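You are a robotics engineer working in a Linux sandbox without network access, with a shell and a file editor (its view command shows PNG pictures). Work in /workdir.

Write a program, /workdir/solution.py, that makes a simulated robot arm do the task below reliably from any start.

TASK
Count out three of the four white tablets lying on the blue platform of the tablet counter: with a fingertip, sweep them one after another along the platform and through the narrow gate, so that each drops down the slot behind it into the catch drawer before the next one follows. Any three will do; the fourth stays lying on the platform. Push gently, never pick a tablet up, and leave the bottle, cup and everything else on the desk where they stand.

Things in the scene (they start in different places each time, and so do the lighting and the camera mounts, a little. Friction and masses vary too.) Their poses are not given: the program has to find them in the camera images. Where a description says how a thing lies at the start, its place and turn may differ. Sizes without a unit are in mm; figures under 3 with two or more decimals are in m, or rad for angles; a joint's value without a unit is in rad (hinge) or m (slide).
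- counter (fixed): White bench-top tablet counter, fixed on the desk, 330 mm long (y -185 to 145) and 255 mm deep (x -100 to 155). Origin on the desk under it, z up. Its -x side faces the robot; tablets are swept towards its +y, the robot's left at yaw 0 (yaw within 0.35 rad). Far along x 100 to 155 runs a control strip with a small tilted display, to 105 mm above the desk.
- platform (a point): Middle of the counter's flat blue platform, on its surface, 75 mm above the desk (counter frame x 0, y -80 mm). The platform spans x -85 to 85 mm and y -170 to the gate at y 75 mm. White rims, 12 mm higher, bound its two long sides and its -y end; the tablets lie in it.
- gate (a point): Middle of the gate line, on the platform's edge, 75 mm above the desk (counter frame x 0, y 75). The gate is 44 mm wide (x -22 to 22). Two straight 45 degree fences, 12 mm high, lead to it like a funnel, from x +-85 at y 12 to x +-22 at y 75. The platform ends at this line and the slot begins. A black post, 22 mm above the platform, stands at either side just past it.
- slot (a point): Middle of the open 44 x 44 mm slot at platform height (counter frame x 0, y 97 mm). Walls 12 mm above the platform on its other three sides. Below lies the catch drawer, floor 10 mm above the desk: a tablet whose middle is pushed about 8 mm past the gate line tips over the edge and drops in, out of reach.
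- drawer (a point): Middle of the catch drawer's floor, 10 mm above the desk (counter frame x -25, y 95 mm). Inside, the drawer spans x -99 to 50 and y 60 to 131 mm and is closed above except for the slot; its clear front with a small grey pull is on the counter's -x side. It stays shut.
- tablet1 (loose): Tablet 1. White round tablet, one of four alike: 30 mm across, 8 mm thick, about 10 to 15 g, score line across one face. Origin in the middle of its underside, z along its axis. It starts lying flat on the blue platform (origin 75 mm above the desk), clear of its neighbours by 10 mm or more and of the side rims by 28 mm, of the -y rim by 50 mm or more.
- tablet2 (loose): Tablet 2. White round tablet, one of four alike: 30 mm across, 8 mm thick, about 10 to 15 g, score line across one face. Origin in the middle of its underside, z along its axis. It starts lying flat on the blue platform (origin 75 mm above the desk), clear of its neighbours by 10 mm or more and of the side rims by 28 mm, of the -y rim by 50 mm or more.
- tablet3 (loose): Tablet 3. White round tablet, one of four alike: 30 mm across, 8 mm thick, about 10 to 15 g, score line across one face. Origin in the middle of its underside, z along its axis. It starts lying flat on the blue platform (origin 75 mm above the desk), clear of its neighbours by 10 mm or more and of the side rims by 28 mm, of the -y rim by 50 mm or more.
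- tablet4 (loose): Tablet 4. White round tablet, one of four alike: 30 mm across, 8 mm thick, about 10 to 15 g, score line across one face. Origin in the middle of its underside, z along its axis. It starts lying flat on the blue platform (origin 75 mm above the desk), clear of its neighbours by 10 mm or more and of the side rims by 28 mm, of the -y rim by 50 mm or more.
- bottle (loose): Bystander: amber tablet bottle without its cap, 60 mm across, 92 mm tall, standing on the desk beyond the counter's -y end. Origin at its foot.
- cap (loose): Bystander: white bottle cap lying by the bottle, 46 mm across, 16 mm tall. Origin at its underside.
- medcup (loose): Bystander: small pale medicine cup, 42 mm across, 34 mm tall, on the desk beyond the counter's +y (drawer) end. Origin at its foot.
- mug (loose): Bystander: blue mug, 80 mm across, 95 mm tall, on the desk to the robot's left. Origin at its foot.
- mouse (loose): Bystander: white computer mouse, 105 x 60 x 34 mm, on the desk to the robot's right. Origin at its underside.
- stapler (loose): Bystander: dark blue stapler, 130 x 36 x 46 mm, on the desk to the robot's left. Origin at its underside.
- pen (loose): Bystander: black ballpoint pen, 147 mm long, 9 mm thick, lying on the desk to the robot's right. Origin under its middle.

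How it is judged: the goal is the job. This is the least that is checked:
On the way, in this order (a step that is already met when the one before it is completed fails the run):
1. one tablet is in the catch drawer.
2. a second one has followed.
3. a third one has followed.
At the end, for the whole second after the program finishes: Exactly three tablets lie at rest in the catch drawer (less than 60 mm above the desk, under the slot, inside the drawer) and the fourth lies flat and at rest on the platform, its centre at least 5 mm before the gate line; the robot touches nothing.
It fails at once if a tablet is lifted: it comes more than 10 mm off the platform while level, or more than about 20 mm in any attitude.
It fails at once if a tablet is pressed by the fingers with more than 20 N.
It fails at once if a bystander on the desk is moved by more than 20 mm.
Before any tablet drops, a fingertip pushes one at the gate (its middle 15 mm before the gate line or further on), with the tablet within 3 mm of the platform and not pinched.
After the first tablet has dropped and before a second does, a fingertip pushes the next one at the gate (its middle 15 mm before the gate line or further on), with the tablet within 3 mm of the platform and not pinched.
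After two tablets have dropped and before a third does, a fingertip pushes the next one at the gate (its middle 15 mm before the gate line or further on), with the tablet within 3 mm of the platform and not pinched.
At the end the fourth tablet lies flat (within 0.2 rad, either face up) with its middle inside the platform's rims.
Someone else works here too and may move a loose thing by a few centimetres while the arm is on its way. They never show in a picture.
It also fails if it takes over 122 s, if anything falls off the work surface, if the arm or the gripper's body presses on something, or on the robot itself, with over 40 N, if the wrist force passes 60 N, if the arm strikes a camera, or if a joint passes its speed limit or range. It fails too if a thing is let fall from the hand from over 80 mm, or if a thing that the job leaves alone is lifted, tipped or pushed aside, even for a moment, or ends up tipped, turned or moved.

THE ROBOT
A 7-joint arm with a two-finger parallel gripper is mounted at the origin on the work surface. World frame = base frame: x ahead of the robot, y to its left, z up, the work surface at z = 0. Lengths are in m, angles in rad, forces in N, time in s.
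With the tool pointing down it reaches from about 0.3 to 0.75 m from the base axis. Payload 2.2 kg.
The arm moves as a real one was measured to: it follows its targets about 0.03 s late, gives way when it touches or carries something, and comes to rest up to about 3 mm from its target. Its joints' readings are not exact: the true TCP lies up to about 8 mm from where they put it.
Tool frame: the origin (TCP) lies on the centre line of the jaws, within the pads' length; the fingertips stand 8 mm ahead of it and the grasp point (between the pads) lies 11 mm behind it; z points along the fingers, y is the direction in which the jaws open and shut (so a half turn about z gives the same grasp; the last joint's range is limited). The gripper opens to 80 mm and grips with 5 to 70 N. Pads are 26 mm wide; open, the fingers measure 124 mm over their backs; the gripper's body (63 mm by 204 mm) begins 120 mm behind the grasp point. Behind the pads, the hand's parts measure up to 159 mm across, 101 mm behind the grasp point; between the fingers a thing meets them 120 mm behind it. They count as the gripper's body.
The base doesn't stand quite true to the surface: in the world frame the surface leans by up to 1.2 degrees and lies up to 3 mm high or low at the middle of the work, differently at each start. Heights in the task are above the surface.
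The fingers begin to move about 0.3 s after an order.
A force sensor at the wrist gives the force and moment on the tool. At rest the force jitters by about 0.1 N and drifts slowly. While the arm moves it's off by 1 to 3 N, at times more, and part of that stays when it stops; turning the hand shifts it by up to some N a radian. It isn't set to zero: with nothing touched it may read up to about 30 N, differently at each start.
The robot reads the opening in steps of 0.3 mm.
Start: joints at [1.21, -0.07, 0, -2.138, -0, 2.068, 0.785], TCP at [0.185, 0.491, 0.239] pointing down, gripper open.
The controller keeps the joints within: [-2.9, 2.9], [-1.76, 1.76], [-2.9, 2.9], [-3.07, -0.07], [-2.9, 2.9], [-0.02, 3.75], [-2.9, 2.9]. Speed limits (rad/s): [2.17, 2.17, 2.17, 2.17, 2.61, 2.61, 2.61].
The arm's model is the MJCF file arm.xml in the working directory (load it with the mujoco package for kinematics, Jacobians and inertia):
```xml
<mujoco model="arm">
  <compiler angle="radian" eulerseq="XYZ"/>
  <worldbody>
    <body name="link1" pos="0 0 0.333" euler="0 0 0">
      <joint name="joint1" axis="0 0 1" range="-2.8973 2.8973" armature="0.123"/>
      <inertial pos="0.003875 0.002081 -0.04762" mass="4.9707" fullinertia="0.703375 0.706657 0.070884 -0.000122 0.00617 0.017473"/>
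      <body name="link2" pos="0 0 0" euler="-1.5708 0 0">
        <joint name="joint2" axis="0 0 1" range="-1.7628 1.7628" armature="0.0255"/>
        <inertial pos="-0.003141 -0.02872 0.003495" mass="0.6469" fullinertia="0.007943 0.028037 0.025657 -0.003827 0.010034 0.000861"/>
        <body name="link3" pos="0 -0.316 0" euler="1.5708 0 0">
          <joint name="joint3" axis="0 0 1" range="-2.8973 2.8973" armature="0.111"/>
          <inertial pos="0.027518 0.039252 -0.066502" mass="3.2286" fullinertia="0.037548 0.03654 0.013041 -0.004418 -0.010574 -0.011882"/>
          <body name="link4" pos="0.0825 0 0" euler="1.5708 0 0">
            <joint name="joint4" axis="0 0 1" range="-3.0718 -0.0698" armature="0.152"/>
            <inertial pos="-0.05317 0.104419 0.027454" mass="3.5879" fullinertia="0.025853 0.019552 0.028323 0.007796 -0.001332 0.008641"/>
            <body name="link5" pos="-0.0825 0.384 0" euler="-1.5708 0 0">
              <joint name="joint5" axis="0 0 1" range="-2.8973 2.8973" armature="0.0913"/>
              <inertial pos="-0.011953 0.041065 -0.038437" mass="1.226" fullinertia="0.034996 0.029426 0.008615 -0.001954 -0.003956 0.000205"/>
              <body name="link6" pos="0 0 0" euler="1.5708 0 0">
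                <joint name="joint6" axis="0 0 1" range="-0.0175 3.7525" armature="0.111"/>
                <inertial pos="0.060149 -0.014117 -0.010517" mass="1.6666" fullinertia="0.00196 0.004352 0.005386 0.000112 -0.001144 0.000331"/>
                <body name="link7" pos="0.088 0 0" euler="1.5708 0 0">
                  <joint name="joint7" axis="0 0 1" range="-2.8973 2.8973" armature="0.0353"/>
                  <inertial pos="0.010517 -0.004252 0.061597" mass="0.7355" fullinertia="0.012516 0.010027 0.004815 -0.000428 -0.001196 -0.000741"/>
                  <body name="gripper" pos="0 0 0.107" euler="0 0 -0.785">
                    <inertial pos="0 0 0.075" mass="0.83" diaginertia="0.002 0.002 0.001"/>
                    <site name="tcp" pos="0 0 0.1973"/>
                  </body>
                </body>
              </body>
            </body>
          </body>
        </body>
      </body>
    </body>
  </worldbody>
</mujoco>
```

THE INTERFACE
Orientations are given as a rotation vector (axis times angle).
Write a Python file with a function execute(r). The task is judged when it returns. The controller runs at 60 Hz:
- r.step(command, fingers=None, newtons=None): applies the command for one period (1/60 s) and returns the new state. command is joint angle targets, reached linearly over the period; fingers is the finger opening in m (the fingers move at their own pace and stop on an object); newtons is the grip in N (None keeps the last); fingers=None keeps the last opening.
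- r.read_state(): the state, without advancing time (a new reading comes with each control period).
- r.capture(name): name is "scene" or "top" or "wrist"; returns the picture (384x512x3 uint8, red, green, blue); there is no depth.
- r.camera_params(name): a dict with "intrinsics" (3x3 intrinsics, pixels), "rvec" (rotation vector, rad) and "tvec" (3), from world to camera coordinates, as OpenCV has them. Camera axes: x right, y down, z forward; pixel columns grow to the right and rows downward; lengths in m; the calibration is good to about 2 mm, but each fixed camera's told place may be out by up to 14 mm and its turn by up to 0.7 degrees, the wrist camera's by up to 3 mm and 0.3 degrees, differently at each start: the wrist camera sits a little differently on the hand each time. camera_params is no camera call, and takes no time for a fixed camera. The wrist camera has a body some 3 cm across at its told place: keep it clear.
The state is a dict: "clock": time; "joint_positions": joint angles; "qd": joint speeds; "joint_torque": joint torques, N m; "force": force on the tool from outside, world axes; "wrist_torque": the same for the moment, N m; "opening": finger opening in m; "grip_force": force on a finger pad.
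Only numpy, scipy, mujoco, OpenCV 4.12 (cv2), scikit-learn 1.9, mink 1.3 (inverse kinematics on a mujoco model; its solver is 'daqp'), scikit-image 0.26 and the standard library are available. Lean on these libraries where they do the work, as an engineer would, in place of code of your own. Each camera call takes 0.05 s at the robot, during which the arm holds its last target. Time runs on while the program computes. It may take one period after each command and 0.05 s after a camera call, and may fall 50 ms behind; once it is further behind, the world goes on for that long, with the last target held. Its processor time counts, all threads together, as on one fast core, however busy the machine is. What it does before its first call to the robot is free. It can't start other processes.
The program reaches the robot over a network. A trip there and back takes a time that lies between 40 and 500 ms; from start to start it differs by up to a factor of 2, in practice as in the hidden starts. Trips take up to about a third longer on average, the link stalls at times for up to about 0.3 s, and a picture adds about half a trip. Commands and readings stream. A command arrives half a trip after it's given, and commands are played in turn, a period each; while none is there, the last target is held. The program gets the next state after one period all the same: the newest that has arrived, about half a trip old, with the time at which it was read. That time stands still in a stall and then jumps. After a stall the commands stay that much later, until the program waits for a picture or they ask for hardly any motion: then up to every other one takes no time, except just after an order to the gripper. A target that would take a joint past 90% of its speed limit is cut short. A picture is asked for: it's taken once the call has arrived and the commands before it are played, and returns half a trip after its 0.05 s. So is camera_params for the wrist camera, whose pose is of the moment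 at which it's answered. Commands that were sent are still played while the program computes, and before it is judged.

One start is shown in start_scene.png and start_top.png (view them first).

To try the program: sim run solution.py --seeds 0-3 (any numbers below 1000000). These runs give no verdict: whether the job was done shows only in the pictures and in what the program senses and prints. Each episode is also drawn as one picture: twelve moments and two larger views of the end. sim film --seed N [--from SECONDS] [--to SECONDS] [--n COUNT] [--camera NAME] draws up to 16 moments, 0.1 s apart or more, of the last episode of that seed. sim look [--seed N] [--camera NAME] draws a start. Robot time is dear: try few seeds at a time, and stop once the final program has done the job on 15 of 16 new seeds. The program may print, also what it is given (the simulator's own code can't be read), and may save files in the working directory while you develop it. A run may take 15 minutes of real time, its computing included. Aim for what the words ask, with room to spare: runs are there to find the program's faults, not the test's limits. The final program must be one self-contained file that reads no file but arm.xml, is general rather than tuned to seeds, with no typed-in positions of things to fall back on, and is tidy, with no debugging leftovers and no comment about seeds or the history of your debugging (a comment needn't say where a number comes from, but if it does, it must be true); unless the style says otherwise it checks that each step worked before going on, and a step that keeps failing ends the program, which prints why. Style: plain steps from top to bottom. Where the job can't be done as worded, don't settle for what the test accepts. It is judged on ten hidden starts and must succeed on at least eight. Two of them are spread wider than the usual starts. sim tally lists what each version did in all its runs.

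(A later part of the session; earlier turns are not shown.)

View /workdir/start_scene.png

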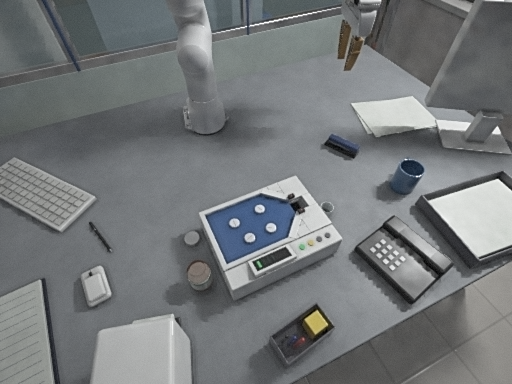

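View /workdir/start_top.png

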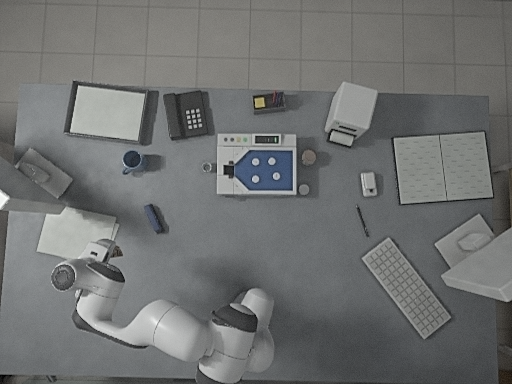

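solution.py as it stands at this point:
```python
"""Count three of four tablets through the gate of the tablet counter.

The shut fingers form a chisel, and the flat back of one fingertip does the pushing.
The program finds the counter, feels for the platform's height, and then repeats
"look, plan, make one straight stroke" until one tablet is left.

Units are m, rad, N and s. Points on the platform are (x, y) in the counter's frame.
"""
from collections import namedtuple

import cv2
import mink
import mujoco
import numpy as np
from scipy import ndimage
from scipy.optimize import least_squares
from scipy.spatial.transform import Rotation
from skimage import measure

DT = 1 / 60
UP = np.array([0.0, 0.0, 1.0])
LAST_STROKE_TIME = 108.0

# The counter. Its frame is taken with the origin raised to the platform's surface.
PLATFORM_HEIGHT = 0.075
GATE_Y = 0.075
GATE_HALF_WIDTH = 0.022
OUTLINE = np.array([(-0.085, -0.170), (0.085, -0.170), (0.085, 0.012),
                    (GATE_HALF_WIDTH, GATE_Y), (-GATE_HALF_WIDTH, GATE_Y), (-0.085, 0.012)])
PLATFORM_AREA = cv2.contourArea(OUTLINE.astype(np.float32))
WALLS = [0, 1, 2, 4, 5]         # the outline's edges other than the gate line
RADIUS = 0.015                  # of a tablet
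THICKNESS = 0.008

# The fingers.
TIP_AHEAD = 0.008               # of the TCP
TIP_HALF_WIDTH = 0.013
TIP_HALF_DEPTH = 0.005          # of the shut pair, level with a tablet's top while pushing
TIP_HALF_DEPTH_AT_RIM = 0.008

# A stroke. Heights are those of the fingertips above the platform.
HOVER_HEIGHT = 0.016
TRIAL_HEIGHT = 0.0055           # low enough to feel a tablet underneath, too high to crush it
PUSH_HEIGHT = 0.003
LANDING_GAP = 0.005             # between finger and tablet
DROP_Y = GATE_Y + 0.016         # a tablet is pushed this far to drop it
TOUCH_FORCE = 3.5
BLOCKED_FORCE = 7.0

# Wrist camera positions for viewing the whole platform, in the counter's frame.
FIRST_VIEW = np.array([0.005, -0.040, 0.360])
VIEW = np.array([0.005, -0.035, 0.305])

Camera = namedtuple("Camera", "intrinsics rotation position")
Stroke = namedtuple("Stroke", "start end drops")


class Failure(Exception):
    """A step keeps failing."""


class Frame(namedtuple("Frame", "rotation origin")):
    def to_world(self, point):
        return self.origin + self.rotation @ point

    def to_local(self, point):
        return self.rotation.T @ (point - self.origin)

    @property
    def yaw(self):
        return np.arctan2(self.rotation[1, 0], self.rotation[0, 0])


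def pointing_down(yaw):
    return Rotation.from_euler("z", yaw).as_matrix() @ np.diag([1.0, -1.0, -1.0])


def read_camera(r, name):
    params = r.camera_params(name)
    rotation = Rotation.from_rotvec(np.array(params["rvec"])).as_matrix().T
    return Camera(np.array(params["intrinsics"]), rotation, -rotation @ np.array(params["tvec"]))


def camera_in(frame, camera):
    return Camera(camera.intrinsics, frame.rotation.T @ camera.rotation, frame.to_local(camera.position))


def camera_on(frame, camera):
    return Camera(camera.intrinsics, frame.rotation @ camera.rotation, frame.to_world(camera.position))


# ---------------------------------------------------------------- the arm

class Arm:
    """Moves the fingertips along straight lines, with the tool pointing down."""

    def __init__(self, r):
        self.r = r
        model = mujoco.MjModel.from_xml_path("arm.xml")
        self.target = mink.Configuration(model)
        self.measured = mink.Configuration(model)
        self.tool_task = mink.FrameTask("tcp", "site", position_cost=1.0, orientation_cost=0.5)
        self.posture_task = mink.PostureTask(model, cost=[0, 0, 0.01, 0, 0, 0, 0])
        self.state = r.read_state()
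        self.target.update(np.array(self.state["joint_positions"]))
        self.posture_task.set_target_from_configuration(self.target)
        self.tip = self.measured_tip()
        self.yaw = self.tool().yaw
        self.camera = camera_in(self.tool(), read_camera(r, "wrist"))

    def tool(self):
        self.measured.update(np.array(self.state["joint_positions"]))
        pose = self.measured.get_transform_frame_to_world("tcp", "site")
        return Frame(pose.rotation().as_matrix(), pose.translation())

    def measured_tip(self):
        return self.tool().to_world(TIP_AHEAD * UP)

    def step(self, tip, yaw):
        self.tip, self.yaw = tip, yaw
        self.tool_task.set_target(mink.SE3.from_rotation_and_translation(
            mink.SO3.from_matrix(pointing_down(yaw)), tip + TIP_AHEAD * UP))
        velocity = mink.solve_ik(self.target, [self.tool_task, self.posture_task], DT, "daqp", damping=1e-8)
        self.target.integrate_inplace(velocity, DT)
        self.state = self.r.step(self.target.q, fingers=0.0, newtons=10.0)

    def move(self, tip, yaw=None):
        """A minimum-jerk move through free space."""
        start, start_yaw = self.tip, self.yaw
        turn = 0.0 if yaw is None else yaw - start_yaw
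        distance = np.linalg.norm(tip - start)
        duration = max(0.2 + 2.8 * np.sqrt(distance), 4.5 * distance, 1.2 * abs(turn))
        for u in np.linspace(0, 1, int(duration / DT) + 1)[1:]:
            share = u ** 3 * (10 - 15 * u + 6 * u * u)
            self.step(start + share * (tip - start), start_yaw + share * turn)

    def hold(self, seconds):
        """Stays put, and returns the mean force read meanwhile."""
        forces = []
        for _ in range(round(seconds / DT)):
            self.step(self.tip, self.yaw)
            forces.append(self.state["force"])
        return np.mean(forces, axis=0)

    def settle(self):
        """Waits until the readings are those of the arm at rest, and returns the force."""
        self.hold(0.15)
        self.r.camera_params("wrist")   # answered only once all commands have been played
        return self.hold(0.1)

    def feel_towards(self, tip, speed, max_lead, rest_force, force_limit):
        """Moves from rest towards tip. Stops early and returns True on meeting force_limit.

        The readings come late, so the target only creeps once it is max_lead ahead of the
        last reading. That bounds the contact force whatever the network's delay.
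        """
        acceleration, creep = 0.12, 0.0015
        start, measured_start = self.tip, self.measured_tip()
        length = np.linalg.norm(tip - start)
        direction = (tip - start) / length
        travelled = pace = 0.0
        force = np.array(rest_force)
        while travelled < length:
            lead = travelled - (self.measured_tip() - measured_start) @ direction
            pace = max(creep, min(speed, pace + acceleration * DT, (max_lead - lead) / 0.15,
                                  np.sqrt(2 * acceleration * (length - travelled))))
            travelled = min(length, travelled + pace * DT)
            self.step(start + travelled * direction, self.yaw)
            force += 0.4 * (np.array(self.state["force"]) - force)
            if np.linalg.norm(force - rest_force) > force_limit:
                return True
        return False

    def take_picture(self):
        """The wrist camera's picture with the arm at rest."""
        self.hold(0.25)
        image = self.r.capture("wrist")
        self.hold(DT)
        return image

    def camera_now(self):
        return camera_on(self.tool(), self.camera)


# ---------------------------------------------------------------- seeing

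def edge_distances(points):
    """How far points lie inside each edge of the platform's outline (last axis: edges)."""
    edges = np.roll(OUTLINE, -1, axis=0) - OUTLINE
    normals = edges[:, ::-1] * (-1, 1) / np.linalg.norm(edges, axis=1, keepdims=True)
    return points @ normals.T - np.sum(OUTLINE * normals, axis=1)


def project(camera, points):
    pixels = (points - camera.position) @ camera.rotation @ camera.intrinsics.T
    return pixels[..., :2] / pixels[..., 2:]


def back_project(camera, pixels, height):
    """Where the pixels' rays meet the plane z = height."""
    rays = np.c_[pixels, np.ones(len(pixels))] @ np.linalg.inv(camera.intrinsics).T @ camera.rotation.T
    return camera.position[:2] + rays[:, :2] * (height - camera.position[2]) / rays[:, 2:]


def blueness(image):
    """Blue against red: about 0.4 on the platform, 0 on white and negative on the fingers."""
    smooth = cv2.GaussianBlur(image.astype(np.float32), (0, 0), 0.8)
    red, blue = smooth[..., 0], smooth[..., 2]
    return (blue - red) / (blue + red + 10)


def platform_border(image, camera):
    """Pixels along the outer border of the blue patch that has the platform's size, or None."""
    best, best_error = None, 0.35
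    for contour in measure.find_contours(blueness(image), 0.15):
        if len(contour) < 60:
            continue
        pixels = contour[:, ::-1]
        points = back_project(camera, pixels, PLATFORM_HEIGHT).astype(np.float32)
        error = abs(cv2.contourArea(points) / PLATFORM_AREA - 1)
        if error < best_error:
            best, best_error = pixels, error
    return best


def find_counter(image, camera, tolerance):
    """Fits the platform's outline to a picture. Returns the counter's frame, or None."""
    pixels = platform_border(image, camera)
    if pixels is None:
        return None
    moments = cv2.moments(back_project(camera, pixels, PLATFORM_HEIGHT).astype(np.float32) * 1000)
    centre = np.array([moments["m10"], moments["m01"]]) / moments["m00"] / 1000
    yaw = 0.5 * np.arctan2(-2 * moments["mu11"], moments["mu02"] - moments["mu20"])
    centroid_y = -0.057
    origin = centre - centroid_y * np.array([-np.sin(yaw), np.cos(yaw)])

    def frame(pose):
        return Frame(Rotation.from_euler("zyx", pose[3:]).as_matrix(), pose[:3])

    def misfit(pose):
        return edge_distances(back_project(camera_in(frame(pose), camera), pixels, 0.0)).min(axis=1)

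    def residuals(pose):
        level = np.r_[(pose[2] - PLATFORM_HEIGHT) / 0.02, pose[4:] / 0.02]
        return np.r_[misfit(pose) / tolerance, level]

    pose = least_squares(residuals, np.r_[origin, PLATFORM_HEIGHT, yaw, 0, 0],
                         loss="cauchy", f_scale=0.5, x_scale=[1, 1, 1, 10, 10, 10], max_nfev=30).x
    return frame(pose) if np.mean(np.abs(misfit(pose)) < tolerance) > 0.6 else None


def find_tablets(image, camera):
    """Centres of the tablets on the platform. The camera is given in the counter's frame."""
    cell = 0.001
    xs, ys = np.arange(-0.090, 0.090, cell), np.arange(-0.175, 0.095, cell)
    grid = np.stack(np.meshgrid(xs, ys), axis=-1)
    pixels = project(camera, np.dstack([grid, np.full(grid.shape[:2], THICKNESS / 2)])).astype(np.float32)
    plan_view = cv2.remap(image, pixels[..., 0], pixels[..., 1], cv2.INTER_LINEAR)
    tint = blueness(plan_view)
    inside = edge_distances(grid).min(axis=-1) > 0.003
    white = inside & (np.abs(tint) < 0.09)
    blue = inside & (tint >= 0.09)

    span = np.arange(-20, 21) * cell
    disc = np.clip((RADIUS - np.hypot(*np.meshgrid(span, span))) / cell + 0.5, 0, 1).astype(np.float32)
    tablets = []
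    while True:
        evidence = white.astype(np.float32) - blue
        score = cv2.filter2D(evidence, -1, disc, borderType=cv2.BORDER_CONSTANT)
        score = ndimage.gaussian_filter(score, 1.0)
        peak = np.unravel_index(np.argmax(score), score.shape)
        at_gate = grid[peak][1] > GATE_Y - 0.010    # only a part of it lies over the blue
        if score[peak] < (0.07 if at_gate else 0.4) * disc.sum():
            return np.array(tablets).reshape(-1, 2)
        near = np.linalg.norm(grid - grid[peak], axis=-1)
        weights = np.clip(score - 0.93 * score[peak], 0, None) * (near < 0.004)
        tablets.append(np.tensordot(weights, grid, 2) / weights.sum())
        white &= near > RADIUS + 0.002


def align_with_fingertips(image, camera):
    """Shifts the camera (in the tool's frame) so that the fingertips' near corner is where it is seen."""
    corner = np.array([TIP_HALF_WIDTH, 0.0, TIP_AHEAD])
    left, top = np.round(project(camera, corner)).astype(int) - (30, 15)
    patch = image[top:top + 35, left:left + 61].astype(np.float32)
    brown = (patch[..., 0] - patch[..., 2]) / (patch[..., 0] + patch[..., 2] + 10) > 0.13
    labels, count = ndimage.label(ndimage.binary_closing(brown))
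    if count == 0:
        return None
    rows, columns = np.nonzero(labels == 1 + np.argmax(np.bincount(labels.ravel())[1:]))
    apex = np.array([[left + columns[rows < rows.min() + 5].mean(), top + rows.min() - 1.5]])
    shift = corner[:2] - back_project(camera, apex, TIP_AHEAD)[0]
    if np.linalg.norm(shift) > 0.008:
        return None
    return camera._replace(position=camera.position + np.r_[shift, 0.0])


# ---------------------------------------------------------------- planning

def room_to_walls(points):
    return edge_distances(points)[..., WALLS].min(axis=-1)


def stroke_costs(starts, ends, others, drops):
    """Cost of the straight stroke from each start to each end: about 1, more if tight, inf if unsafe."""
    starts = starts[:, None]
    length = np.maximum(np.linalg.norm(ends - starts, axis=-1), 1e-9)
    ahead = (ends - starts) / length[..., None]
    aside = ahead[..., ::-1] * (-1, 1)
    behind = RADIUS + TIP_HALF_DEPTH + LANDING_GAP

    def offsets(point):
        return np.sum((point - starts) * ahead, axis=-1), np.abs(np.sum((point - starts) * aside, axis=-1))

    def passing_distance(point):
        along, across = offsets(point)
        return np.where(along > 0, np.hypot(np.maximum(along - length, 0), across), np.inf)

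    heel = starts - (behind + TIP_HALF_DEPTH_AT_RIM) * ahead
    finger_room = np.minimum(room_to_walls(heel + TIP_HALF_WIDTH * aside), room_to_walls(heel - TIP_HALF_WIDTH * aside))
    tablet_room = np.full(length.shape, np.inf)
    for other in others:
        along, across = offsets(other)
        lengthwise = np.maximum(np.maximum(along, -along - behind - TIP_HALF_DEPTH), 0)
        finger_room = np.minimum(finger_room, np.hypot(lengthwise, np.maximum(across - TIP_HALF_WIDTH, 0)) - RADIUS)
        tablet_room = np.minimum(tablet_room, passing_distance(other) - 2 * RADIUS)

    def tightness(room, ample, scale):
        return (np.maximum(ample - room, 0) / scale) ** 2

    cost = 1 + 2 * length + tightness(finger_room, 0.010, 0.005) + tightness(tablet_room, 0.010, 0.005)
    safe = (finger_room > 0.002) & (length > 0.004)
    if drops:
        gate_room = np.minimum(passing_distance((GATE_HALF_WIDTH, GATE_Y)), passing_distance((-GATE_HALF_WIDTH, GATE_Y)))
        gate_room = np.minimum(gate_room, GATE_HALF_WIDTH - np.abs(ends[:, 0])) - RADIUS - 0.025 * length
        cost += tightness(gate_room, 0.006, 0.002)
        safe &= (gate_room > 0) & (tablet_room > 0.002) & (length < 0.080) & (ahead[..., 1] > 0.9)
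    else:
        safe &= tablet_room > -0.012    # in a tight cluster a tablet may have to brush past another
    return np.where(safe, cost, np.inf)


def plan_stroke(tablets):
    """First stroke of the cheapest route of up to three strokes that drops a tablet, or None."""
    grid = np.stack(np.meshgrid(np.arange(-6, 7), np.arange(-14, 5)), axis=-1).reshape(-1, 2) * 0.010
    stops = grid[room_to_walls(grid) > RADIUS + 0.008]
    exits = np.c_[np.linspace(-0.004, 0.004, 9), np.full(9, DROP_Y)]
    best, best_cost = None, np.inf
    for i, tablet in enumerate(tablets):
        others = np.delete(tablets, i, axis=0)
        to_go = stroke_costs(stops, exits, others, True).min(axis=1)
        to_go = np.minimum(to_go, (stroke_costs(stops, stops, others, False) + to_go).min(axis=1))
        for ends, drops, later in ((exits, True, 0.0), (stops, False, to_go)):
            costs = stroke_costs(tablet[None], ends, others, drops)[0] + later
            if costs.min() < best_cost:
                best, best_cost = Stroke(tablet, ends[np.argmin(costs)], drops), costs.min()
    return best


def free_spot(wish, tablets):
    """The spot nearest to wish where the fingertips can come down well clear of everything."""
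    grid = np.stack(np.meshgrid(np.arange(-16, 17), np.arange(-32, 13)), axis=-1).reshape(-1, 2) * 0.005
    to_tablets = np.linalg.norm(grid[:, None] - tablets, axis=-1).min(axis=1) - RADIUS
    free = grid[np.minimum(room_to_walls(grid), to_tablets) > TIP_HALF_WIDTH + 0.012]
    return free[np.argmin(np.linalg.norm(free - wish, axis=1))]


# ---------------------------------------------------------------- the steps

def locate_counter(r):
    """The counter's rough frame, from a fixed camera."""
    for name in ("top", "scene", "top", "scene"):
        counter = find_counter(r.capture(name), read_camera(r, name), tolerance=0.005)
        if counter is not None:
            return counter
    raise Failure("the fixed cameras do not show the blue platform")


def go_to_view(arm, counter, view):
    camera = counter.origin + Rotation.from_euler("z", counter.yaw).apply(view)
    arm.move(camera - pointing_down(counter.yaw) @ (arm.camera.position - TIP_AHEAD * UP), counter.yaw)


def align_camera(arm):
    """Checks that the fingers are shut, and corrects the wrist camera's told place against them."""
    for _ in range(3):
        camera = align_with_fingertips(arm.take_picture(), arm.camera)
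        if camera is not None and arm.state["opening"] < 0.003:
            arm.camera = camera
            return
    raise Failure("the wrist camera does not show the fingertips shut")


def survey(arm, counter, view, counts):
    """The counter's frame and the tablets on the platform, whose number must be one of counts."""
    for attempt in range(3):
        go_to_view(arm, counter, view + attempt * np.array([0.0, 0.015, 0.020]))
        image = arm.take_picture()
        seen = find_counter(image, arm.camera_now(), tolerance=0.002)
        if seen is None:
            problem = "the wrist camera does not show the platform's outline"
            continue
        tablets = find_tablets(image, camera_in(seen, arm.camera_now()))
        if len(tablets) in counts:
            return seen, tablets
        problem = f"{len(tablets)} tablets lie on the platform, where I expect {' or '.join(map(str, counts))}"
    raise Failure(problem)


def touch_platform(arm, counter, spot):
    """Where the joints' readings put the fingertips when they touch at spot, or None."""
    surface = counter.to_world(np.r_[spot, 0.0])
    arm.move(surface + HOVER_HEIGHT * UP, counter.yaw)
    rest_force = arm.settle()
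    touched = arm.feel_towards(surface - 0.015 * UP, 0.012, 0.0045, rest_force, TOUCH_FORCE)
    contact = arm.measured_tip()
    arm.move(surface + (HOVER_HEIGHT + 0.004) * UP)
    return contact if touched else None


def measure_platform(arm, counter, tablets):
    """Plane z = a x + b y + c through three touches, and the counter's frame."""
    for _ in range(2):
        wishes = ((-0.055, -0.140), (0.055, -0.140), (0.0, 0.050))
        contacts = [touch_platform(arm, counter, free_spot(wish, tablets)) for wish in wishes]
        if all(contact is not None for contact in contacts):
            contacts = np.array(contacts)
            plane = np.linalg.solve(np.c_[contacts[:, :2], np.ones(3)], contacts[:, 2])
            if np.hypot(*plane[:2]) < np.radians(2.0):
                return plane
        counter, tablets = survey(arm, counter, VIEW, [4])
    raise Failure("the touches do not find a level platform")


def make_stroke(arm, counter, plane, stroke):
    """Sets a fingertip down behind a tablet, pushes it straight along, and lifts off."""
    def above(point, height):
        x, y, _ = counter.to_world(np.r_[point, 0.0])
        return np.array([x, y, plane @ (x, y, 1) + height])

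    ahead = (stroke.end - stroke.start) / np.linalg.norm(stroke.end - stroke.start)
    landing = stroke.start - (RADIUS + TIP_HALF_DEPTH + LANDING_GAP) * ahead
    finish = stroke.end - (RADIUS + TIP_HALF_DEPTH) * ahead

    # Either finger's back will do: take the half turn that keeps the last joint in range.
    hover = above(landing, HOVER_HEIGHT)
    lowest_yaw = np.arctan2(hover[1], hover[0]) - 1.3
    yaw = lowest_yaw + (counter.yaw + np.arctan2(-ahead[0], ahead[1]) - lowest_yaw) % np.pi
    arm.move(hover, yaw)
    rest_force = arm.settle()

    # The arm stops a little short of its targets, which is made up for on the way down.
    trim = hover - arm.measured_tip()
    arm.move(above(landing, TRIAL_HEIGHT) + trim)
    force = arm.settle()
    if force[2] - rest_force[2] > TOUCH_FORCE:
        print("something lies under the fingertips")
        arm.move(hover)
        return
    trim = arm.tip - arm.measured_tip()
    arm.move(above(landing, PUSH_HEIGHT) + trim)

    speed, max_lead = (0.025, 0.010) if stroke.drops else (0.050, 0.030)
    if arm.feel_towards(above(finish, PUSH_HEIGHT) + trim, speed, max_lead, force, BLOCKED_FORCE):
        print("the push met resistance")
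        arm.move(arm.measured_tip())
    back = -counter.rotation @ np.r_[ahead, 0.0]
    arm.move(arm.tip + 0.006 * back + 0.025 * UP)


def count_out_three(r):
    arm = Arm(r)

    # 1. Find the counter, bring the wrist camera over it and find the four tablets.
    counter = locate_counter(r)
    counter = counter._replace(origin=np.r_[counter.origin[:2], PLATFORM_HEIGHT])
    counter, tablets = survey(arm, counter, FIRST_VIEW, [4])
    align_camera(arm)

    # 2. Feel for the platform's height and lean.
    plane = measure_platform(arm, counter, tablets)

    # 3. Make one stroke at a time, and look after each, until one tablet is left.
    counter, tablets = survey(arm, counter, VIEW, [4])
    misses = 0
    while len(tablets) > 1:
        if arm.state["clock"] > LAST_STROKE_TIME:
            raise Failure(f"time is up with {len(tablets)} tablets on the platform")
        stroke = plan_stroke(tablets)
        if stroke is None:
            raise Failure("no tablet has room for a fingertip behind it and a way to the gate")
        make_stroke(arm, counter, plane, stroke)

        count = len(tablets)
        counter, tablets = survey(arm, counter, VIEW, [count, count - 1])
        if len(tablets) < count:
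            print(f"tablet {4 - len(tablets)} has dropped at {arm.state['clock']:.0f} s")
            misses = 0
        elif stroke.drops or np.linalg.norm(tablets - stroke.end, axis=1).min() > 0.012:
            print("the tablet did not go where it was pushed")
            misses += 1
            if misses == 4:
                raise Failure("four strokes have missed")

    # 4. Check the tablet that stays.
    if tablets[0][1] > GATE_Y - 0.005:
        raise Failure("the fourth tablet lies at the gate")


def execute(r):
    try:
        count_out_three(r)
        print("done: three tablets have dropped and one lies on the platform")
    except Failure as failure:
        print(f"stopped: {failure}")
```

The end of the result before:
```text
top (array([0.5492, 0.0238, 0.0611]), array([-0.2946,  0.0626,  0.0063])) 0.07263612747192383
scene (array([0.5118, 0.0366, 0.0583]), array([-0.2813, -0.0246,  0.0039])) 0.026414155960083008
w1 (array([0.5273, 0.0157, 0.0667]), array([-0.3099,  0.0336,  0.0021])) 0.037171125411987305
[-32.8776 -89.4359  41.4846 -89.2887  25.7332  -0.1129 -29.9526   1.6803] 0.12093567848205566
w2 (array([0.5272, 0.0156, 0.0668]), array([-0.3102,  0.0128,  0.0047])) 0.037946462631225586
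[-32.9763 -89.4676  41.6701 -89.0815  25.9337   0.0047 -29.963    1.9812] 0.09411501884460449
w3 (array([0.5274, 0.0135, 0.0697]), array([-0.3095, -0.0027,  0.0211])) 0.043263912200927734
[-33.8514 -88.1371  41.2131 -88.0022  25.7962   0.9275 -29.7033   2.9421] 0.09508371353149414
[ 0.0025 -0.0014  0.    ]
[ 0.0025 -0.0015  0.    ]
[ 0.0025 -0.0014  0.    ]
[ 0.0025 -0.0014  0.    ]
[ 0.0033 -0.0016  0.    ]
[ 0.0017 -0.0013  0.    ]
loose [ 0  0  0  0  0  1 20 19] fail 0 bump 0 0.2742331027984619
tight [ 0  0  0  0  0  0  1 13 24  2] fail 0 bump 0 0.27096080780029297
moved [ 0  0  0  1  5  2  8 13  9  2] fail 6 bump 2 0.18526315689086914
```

```bash
cd /workdir; python - <<'E'
s=open('solution.py').read()
a=s.index('def touch_platform');b=s.index('def make_stroke')
s=s[:a]+'''def touch_platform(arm, counter, spot, height):
    """Where the readings put the fingertips when they touch at spot, or None. height is a guess at z."""
    guess = np.r_[counter.to_world(np.r_[spot, 0.0])[:2], height]
    arm.move(guess + (HOVER_HEIGHT + 0.004) * UP, counter.yaw)
    arm.move(guess + (HOVER_HEIGHT - 0.003) * UP)
    rest_force = arm.settle()
    touched = arm.feel_towards(guess - 0.022 * UP, 0.012, 0.0045, rest_force, TOUCH_FORCE)
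    contact = arm.measured_tip()
    arm.move(contact + (HOVER_HEIGHT + 0.004) * UP)
    return contact if touched else None


def measure_platform(arm, counter, tablets):
    """The platform's plane z = a x + b y + c, through three touches."""
    for _ in range(2):
        contacts = []
        height = counter.origin[2] + 0.007      # the camera's guess, with room for its error
        for wish in ((0.0, 0.050), (-0.055, -0.140), (0.055, -0.140)):
            contact = touch_platform(arm, counter, free_spot(wish, tablets), height)
            if contact is None:
                break
            contacts.append(contact)
            height = contact[2]
        if len(contacts) == 3:
            contacts = np.array(contacts)
            plane = np.linalg.solve(np.c_[contacts[:, :2], np.ones(3)], contacts[:, 2])
            if np.hypot(*plane[:2]) < np.radians(2.0):
                return plane
        counter, tablets = survey(arm, counter, VIEW, [4])
    raise Failure("the touches do not find a level platform")


'''+s[b:]
open('solution.py','w').write(s)
E
cat > dev/dbg_tail.py <<'E'

import pickle, os
np.set_printoptions(precision=1,suppress=True,linewidth=170)
LOG=[];PICS=[];G={}
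_step=Arm.step
def step(self,tip,yaw):
    _step(self,tip,yaw);G['arm']=self;LOG.append((tip,yaw,self.measured_tip(),self.state))
Arm.step=step
_tp=Arm.take_picture
def tp(self):
    im=_tp(self);PICS.append((im,self.camera_now(),self.camera,len(LOG)));return im
Arm.take_picture=tp
_sv=survey
def survey(arm,c,v,n):
    c,T=_sv(arm,c,v,n);print(f"  t={arm.state['clock']:.1f} ctr",c.origin*1e3,Rotation.from_matrix(c.rotation).as_euler('zyx',degrees=True),'T',T[np.argsort(T[:,1])].ravel()*1e3)
    if 'st' in G and not G['st'].drops: print('    end err',T[np.argmin(np.linalg.norm(T-G['st'].end,axis=1))]*1e3-G['st'].end*1e3)
    return c,T
_al=align_camera
def align_camera(arm):
    p=arm.camera.position;_al(arm);print('  cam shift',(arm.camera.position-p)*1e3,p*1e3)
_to=touch_platform
def touch_platform(arm,c,s,h):
    n=len(LOG);x=_to(arm,c,s,h);arm_f=np.array([l[3]['force'][2] for l in LOG[n:]]);print(f"  t={arm.state['clock']:.1f} touch",s*1e3,None if x is None else x*1e3,f'vision z {c.to_world(np.r_[s,0])[2]*1e3:.1f} F {arm_f.max()-np.median(arm_f):.1f}');return x
_ms=make_stroke
def make_stroke(arm,c,plane,st):
    G['st']=st;G['plane']=plane;G['c']=c;print('  stroke',st.start*1e3,st.end*1e3,st.drops);return _ms(arm,c,plane,st)
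_ft=Arm.feel_towards
def ft(self,tip,sp,ml,f0,fl):
    n=len(LOG);x=_ft(self,tip,sp,ml,f0,fl)
    if 'plane' in G:
        X=np.array([l[2] for l in LOG[n:]]);h=(X[:,2]-np.c_[X[:,:2],np.ones(len(X))]@G['plane'])*1e3;F=np.array([l[3]['force'] for l in LOG[n:]])-f0
        k=len(h)//3;print(f'    push {len(h)/60:.1f}s h',h[np.linspace(k,len(h)-1,5).astype(int)],'Fmax',np.abs(F).max(0),'blocked',x)
    return x
Arm.feel_towards=ft
_ex=execute
def execute(r):
    try:_ex(r)
    finally:
        k=len([f for f in os.listdir('dev') if f.startswith('run')]);name=f'dev/run{k}_{int(abs(PICS[0][2].position[0])*1e7)%10000}.pkl';print(name)
        pickle.dump((LOG,[(a,tuple(b),tuple(c),d) for a,b,c,d in PICS]),open(name,'wb'))
E
cat solution.py dev/dbg_tail.py > dev/dbg.py; sim run dev/dbg.py --seeds 2
```

```text
seed 2: ran (75.74 s, 0.72 s of it while the program computed)
  peaks (forces smoothed over 0.04 s; joint_speed as a share of its limit): {'wrist_N': 6.4, 'joint_speed': 0.55}
  printed:
      t=3.8 ctr [526.2  16.2  66.5] [-17.9   0.3   0.4] T [-32.9 -89.4  41.7 -88.7  26.    0.  -29.7   2. ]
      cam shift [ 2.5 -1.5  0. ] [  82.1   13.5 -177. ]
      t=10.1 touch [ 0. 50.] [541.2  63.2  71.9] vision z 66.8 F 6.2
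      t=15.7 touch [ -55. -140.] [430.4 -99.7  69.7] vision z 66.2 F 6.2
      t=21.2 touch [  55. -140.] [ 535.1 -133.7   69.1] vision z 65.4 F 5.7
      t=23.4 ctr [529.   16.3  67.9] [-17.9  -0.7  -0.1] T [-32.4 -89.7  42.  -88.7  26.6  -0.5 -29.    1.7]
      stroke [-29.    1.7] [-10.  20.] False
        push 1.0s h [5.1 3.6 4.1 3.6 3.5] Fmax [1.5 0.8 1.5] blocked False
      t=29.9 ctr [529.   16.   68.5] [-17.8  -0.7   0.4] T [-32.7 -89.2  41.8 -88.5  26.4  -0.1  -9.7  20.2]
        end err [0.3 0.2]
      stroke [-9.7 20.2] [ 1. 91.] True
        push 4.5s h [3.5 3.4 3.4 3.4 3.3] Fmax [0.9 1.6 0.8] blocked False
      t=40.5 ctr [529.2  16.4  67.6] [-17.8  -0.3  -0.2] T [-32.7 -89.7  41.7 -89.   26.3  -0.6]
    tablet 1 has dropped at 40 s
      stroke [26.3 -0.6] [ 0. 40.] False
        push 1.4s h [4.  3.2 3.1 3.1 3.1] Fmax [1.  1.1 0.7] blocked False
      t=47.8 ctr [529.4  16.8  66.9] [-17.9  -0.2  -0.7] T [-32.5 -90.3  41.9 -89.2   0.9  39.8]
        end err [ 0.9 -0.2]
      stroke [ 0.9 39.8] [ 0. 91.] True
        push 2.9s h [3.7 3.6 3.6 3.5 3.5] Fmax [1.2 1.  1.2] blocked False
      t=56.6 ctr [529.2  16.5  67.6] [-17.9  -0.2  -0.3] T [-32.6 -89.8  41.8 -88.9]
    tablet 2 has dropped at 57 s
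      stroke [-32.6 -89.8] [ 0. 40.] False
        push 3.1s h [3.6 3.6 3.6 3.6 3.6] Fmax [1.4 1.2 1.2] blocked False
      t=65.4 ctr [528.8  15.8  68.4] [-17.7  -0.7   0.4] T [ 41.8 -88.3   2.3  40.4]
        end err [2.3 0.4]
      stroke [ 2.3 40.4] [ 0. 91.] True
        push 3.0s h [3.8 3.6 3.6 3.6 3.6] Fmax [1.3 1.1 0.7] blocked False
      t=74.2 ctr [529.   16.   68.3] [-17.8  -0.6   0.3] T [ 41.8 -88.5]
    tablet 3 has dropped at 74 s
    done: three tablets have dropped and one lies on the platform
    dev/run0_881.pkl
seed 2 drawn, picture: /workdir/pics/film_2_2.png
1 run
```

View /workdir/pics/film_2_2.png

```bash
cd /workdir; cat > dev/show.py <<'E'
import pickle,sys,cv2,numpy as np
L,P=pickle.load(open(sys.argv[1],'rb'))
ims=[p[0][:300,:,::-1] for p in P][:12]
while len(ims)%3: ims.append(ims[0]*0)
cv2.imwrite('/tmp/z.png',np.vstack([np.hstack(ims[i:i+3]) for i in range(0,len(ims),3)]))
E
python dev/show.py dev/run0_881.pkl; sim film --seed 2 --from 52 --to 54.6 --n 12 --camera wrist
```

View /tmp/z.png

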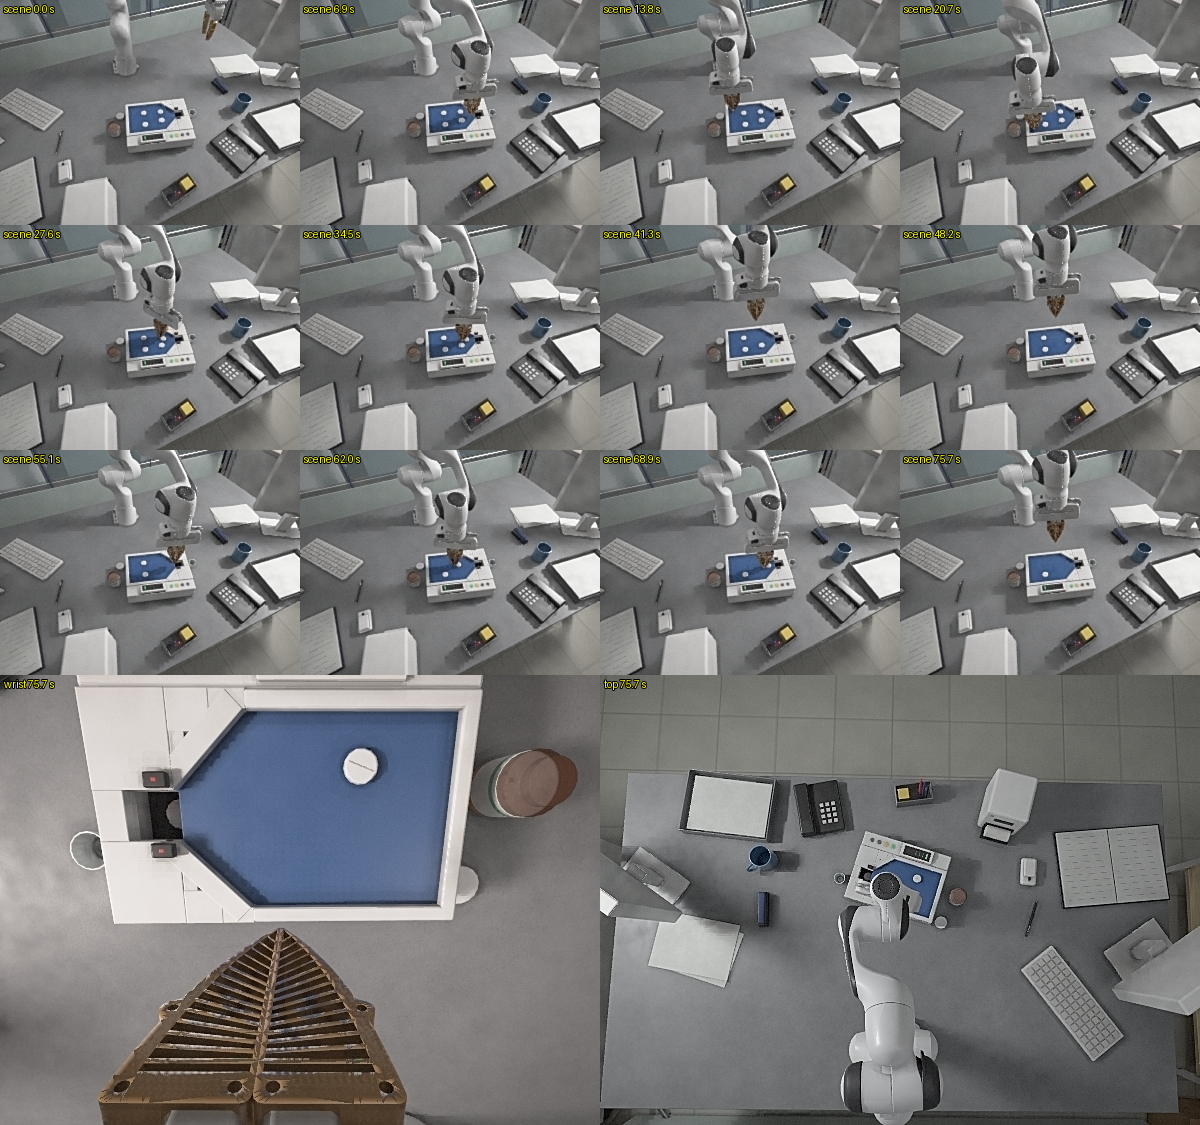

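```text
picture: /workdir/pics/part_0_2.png
```

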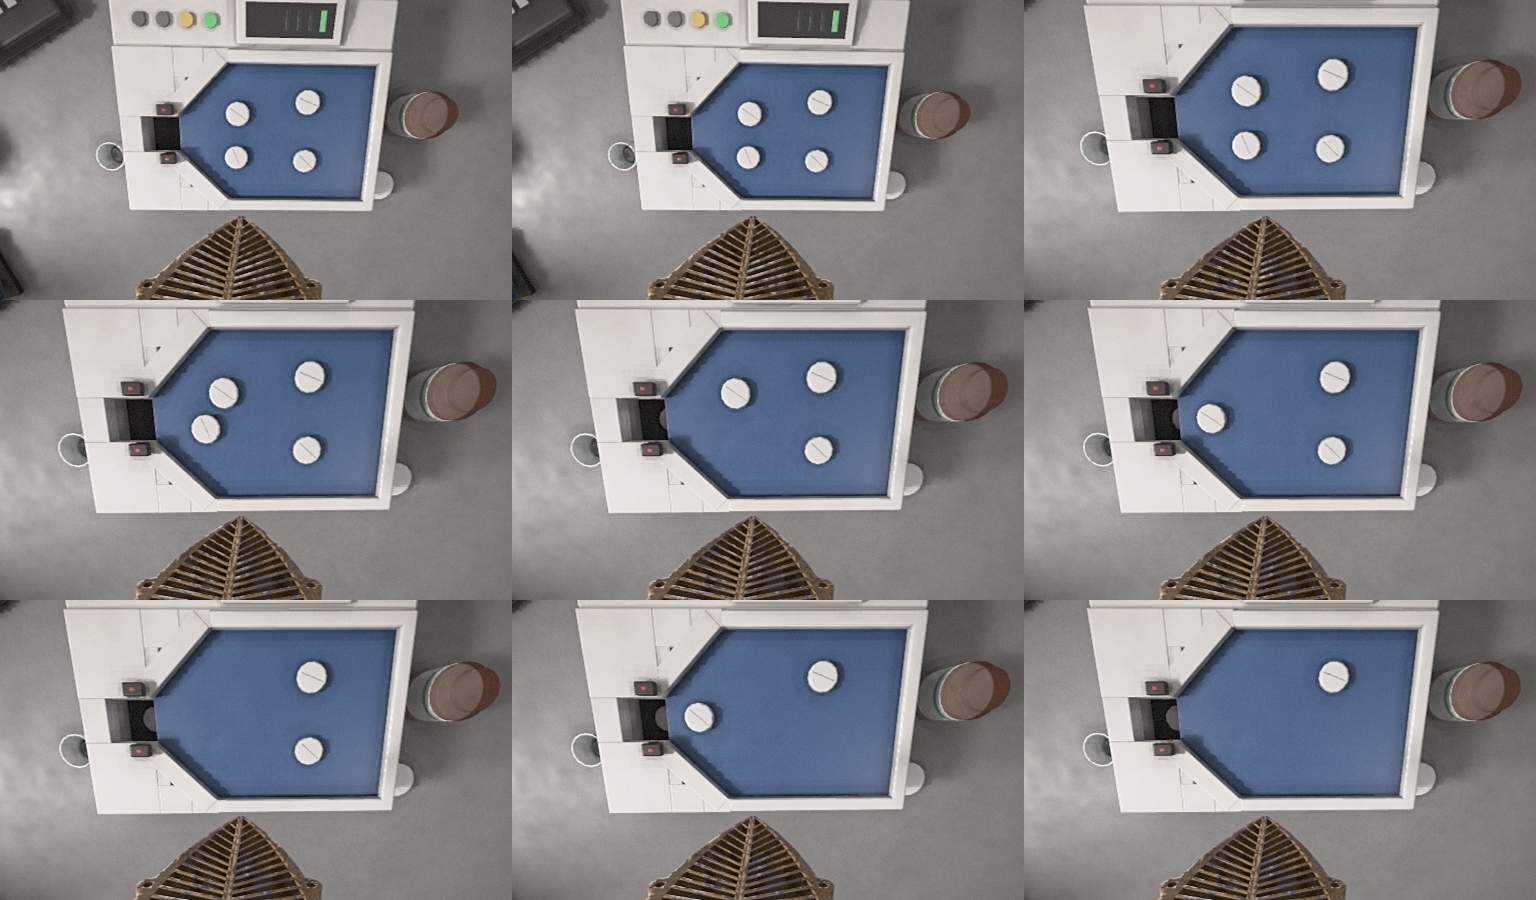

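View /workdir/pics/part_0_2.png

```bash
cd /workdir; sim run dev/dbg.py --seeds 6,9,10,13 || sim run dev/dbg.py --seeds 9-12
```

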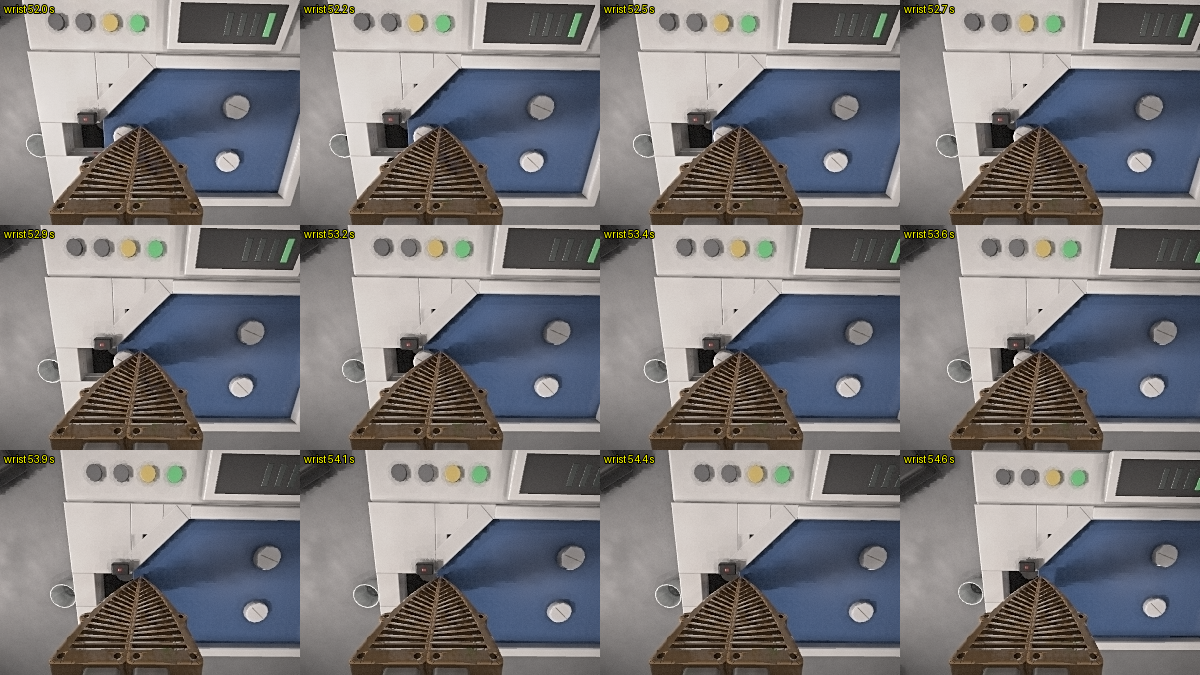

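```text
seed 6: ran (78.9 s, 0.82 s of it while the program computed)
  peaks (forces smoothed over 0.04 s; joint_speed as a share of its limit): {'wrist_N': 8.36, 'joint_speed': 0.5}
  printed:
      t=3.8 ctr [468.   43.   73.4] [-6.3  0.6  1. ] T [  21.2 -100.3  -42.6  -81.3   35.   -15.8  -20.9   -0.5]
      cam shift [ 1.7 -6.   0. ] [  82.1   13.5 -177. ]
      t=11.5 touch [ 0. 50.] [473.1  91.9  74.1] vision z 74.2 F 6.9
      t=17.7 touch [ -55. -140.] [397.5 -89.8  74.8] vision z 71.8 F 7.7
      t=23.7 touch [  55. -140.] [ 506.6 -102.9   72.8] vision z 70.5 F 6.4
      t=25.9 ctr [470.6  47.5  75.1] [-6.3  1.   1. ] T [ 21.  -99.9 -42.6 -80.8  34.9 -15.8 -21.   -0.4]
      stroke [-21.   -0.4] [ 0. 40.] False
        push 1.4s h [3.8 3.9 3.6 3.5 3.5] Fmax [1.3 1.3 1.2] blocked False
      t=33.0 ctr [470.5  47.8  74.5] [-6.3  1.1  0.5] T [  21.1 -100.1  -42.5  -81.2   35.   -16.     3.2   45. ]
        end err [3.2 5. ]
      stroke [ 3.2 45. ] [-1. 91.] True
        push 3.4s h [3.8 3.7 3.6 3.5 3.5] Fmax [1.  1.2 0.8] blocked False
      t=42.5 ctr [470.4  47.7  74.5] [-6.3  1.1  0.6] T [  21.1 -100.   -42.4  -81.1   35.   -16. ]
    tablet 1 has dropped at 42 s
      stroke [ 35. -16.] [ 0. 40.] False
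        push 1.8s h [3.  3.2 3.2 3.2 3.2] Fmax [0.7 1.8 1.2] blocked False
      t=50.5 ctr [470.6  47.7  74.3] [-6.4  1.3  0.5] T [  21.  -100.1  -42.5  -81.3   -1.3   43.4]
        end err [-1.3  3.4]
      stroke [-1.3 43.4] [ 0. 91.] True
        push 2.9s h [3.8 3.7 3.6 3.5 3.5] Fmax [1.  1.  1.3] blocked False
      t=59.5 ctr [470.5  47.8  74.5] [-6.3  1.2  0.4] T [  21.  -100.3  -42.4  -81.3]
    tablet 2 has dropped at 59 s
      stroke [-42.4 -81.3] [ 0. 40.] False
        push 3.0s h [3.7 3.6 3.5 3.5 3.5] Fmax [1.3 1.3 1.6] blocked False
      t=68.4 ctr [470.5  47.8  74.2] [-6.3  1.2  0.4] T [  21.  -100.3    3.7   45. ]
        end err [3.7 5. ]
      stroke [ 3.7 45. ] [-1. 91.] True
        push 2.9s h [3.7 3.7 3.6 3.5 3.5] Fmax [0.8 0.8 1. ] blocked False
      t=77.2 ctr [470.4  47.9  74.5] [-6.3  1.1  0.4] T [  21.  -100.3]
    tablet 3 has dropped at 77 s
    done: three tablets have dropped and one lies on the platform
    dev/run3_864.pkl
seed 9: ran (79.57 s, 0.8 s of it while the program computed)
  peaks (forces smoothed over 0.04 s; joint_speed as a share of its limit): {'wrist_N': 8.38, 'joint_speed': 0.52}
  printed:
      t=4.2 ctr [472.7  17.2  57.4] [10.7 -1.8 -0.3] T [ 29.6 -87.1 -42.4 -83.4  23.8  -3.5 -25.1  12.3]
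      cam shift [-0.6 -1.9  0. ] [  82.1   13.5 -177. ]
      t=10.3 touch [ 0. 50.] [462.8  65.7  70.2] vision z 56.8 F 7.4
      t=15.9 touch [ -55. -140.] [ 443.9 -130.2   71.9] vision z 57.2 F 8.1
      t=22.2 touch [  55. -140.] [ 551.8 -110.4   69.9] vision z 60.5 F 6.0
      t=24.5 ctr [470.5  19.3  58.7] [11.1 -3.  -2.3] T [ 30.1 -88.6 -41.2 -84.6  25.6  -5.2 -23.5  11.4]
      stroke [-23.5  11.4] [ 0. 40.] False
        push 1.2s h [4.5 3.8 3.9 3.6 3.5] Fmax [1.3 1.4 1.3] blocked False
      t=31.6 ctr [471.2  19.7  57.8] [11.  -2.4 -3. ] T [ 29.4 -89.  -41.8 -84.9  24.7  -5.4   2.4  42.3]
        end err [2.4 2.3]
      stroke [ 2.4 42.3] [ 0. 91.] True
        push 3.6s h [3.1 3.1 3.1 3.1 3.1] Fmax [1.4 0.9 0.6] blocked False
      t=41.5 ctr [470.9  19.2  60.3] [11.  -2.4 -1.7] T [ 30.  -88.4 -41.5 -84.5  25.2  -5.4]
    tablet 1 has dropped at 41 s
      stroke [25.2 -5.4] [ 0. 40.] False
        push 1.5s h [4.  2.8 3.4 3.2 3.3] Fmax [1.2 1.4 1.1] blocked False
      t=49.3 ctr [471.9  18.8  58.4] [10.7 -1.5 -2.1] T [ 29.8 -88.  -41.8 -84.3  -1.1  43.2]
        end err [-1.1  3.2]
      stroke [-1.1 43.2] [ 0. 91.] True
        push 3.2s h [3.6 3.3 3.2 3.2 3.2] Fmax [0.7 1.2 1.5] blocked False
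      t=58.8 ctr [470.5  20.   59.4] [11.3 -3.6 -2.6] T [ 29.9 -89.4 -41.4 -85.2]
    tablet 2 has dropped at 59 s
      stroke [-41.4 -85.2] [ 0. 40.] False
        push 3.4s h [3.2 3.2 3.5 3.8 3.8] Fmax [1.4 1.1 1.4] blocked False
      t=68.3 ctr [472.   19.1  58.8] [10.6 -1.3 -2.3] T [ 29.6 -88.2   0.1  44.1]
        end err [0.1 4.1]
      stroke [ 0.1 44.1] [ 0. 91.] True
        push 3.3s h [3.1 2.8 2.8 2.8 2.8] Fmax [1.2 1.1 1.3] blocked False
      t=77.9 ctr [470.9  18.8  60.7] [10.9 -2.1 -1.3] T [ 30.1 -88. ]
    tablet 3 has dropped at 78 s
    done: three tablets have dropped and one lies on the platform
    dev/run1_845.pkl
seed 10: ran (88.82 s, 0.7 s of it while the program computed)
  peaks (forces smoothed over 0.04 s; joint_speed as a share of its limit): {'wrist_N': 7.55, 'joint_speed': 0.48}
  printed:
      t=4.6 ctr [544.8  -1.   66.2] [-15.3   0.3   0.2] T [-29.4 -87.3  23.8 -87.2 -31.1 -16.1  29.9   9. ]
      cam shift [1.7 0.8 0. ] [  82.1   13.5 -177. ]
      t=12.7 touch [ 0. 50.] [557.6  46.6  71.8] vision z 66.3 F 6.2
      t=19.2 touch [ -55. -140.] [ 454.3 -121.2   72.3] vision z 66.4 F 7.1
      t=25.7 touch [  55. -140.] [ 560.4 -150.4   70.3] vision z 65.7 F 5.7
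      t=27.9 ctr [546.   -4.2  68.8] [-15.1   0.4   0.9] T [-29.8 -86.4  23.4 -86.4 -31.  -15.3  29.7   9.4]
      stroke [29.7  9.4] [ 0. 40.] False
        push 1.5s h [3.8 3.3 3.1 3.2 3.3] Fmax [1.4 1.7 0.9] blocked False
      t=36.4 ctr [546.4  -3.8  68.1] [-15.3   0.8   0.5] T [-29.6 -86.7  23.4 -86.7 -31.1 -15.9   0.8  39.2]
        end err [ 0.8 -0.8]
      stroke [ 0.8 39.2] [ 0. 91.] True
        push 4.3s h [3.7 3.5 3.5 3.5 3.4] Fmax [0.9 1.  0.9] blocked False
      t=47.2 ctr [546.3  -4.   68.2] [-15.3   0.7   0.6] T [ 23.4 -86.6 -29.7 -86.6 -31.1 -15.7]
    tablet 1 has dropped at 47 s
      stroke [-31.1 -15.7] [ 0. 40.] False
        push 2.3s h [2.8 2.7 2.5 2.7 2.5] Fmax [1.2 1.3 1.2] blocked False
      t=55.8 ctr [546.4  -3.8  67.8] [-15.3   0.8   0.4] T [ 23.2 -86.8 -29.7 -86.8   1.1  41. ]
        end err [1.1 1. ]
      stroke [ 1.1 41. ] [ 0. 91.] True
        push 4.0s h [3.4 3.3 3.2 3.2 3.2] Fmax [1.  0.9 1. ] blocked False
      t=66.4 ctr [545.9  -4.5  69. ] [-15.1   0.3   1.3] T [ 23.6 -86.2 -29.7 -86.1]
    tablet 2 has dropped at 66 s
      stroke [ 23.6 -86.2] [ 0. 40.] False
        push 3.6s h [3.1 3.  3.  3.  3. ] Fmax [1.5 1.2 1.3] blocked False
      t=76.5 ctr [546.3  -3.9  68. ] [-15.3   0.7   0.5] T [-29.6 -86.6   0.2  40.4]
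        end err [0.2 0.4]
      stroke [ 0.2 40.4] [ 0. 91.] True
        push 4.1s h [3.6 3.5 3.4 3.5 3.4] Fmax [1.  0.8 1. ] blocked False
      t=87.0 ctr [546.2  -3.9  68.1] [-15.2   0.6   0.5] T [-29.5 -86.7]
    tablet 3 has dropped at 87 s
    done: three tablets have dropped and one lies on the platform
    dev/run4_853.pkl
seed 13: ran (75.61 s, 0.64 s of it while the program computed)
  peaks (forces smoothed over 0.04 s; joint_speed as a share of its limit): {'wrist_N': 7.02, 'joint_speed': 0.66}
  printed:
      t=4.2 ctr [586.7 -43.5  65.7] [-10.8   1.4   1.5] T [  31.8 -102.   -41.4  -93.6  -41.5   10.8   40.5   12.3]
      cam shift [ 1.  -2.7  0. ] [  82.1   13.5 -177. ]
      t=10.5 touch [ 0. 50.] [595.6   5.3  69.8] vision z 66.7 F 5.8
      t=16.6 touch [ -55. -140.] [ 506.  -170.4   70.1] vision z 64.4 F 6.1
      t=21.5 touch [  55. -140.] [ 613.8 -191.5   68.3] vision z 61.3 F 6.6
      t=23.7 ctr [589.2 -40.9  65.5] [-10.9   1.2  -0.2] T [  31.2 -102.5  -41.8  -94.4  -42.2   10.1   40.1   11.4]
      stroke [40.1 11.4] [ 0. 40.] False
        push 1.5s h [3.2 3.1 3.2 3.2 3.2] Fmax [1.3 1.2 1.4] blocked False
      t=31.4 ctr [589.7 -40.7  64.1] [-11.    1.9  -0.8] T [  31.  -103.   -42.   -94.9  -43.     9.7    1.4   39.3]
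        end err [ 1.4 -0.7]
      stroke [ 1.4 39.3] [ 0. 91.] True
        push 3.0s h [3.6 3.5 3.4 3.4 3.3] Fmax [0.9 1.2 1. ] blocked False
      t=40.2 ctr [588.7 -40.9  65. ] [-10.8   1.5  -0.3] T [  31.1 -102.6  -41.8  -94.5  -42.3   10.1]
    tablet 1 has dropped at 40 s
      stroke [-42.3  10.1] [ 0. 40.] False
        push 1.5s h [4.  3.4 3.5 3.4 3.4] Fmax [1.6 1.5 1. ] blocked False
      t=47.4 ctr [588.7 -40.8  65.5] [-10.8   1.4  -0.3] T [  31.6 -102.6  -41.3  -94.5    2.4   40.6]
        end err [2.4 0.6]
      stroke [ 2.4 40.6] [ 0. 91.] True
        push 2.9s h [3.8 3.7 3.6 3.5 3.5] Fmax [0.8 0.9 0.8] blocked False
      t=56.1 ctr [588.5 -40.6  65.7] [-10.7   1.1  -0.4] T [  31.6 -102.7  -41.3  -94.5]
    tablet 2 has dropped at 56 s
      stroke [-41.3 -94.5] [ 0. 40.] False
        push 3.3s h [3.6 3.5 3.5 3.5 3.5] Fmax [1.1 1.5 1.1] blocked False
      t=65.4 ctr [590.4 -41.   64.6] [-10.9   1.4  -0.3] T [  31.3 -102.6    1.8   41.4]
        end err [1.8 1.4]
      stroke [ 1.8 41.4] [ 0. 91.] True
        push 2.9s h [3.6 3.5 3.4 3.4 3.3] Fmax [0.9 1.3 0.7] blocked False
      t=74.0 ctr [588.7 -40.9  66.4] [-10.8   1.3   0. ] T [  31.3 -102.5]
    tablet 3 has dropped at 74 s
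    done: three tablets have dropped and one lies on the platform
    dev/run2_865.pkl
seed 6 drawn, picture: /workdir/pics/film_6_6.png
seed 9 drawn, picture: /workdir/pics/film_6_9.png
seed 10 drawn, picture: /workdir/pics/film_6_10.png
seed 13 drawn, picture: /workdir/pics/film_6_13.png
4 run
```

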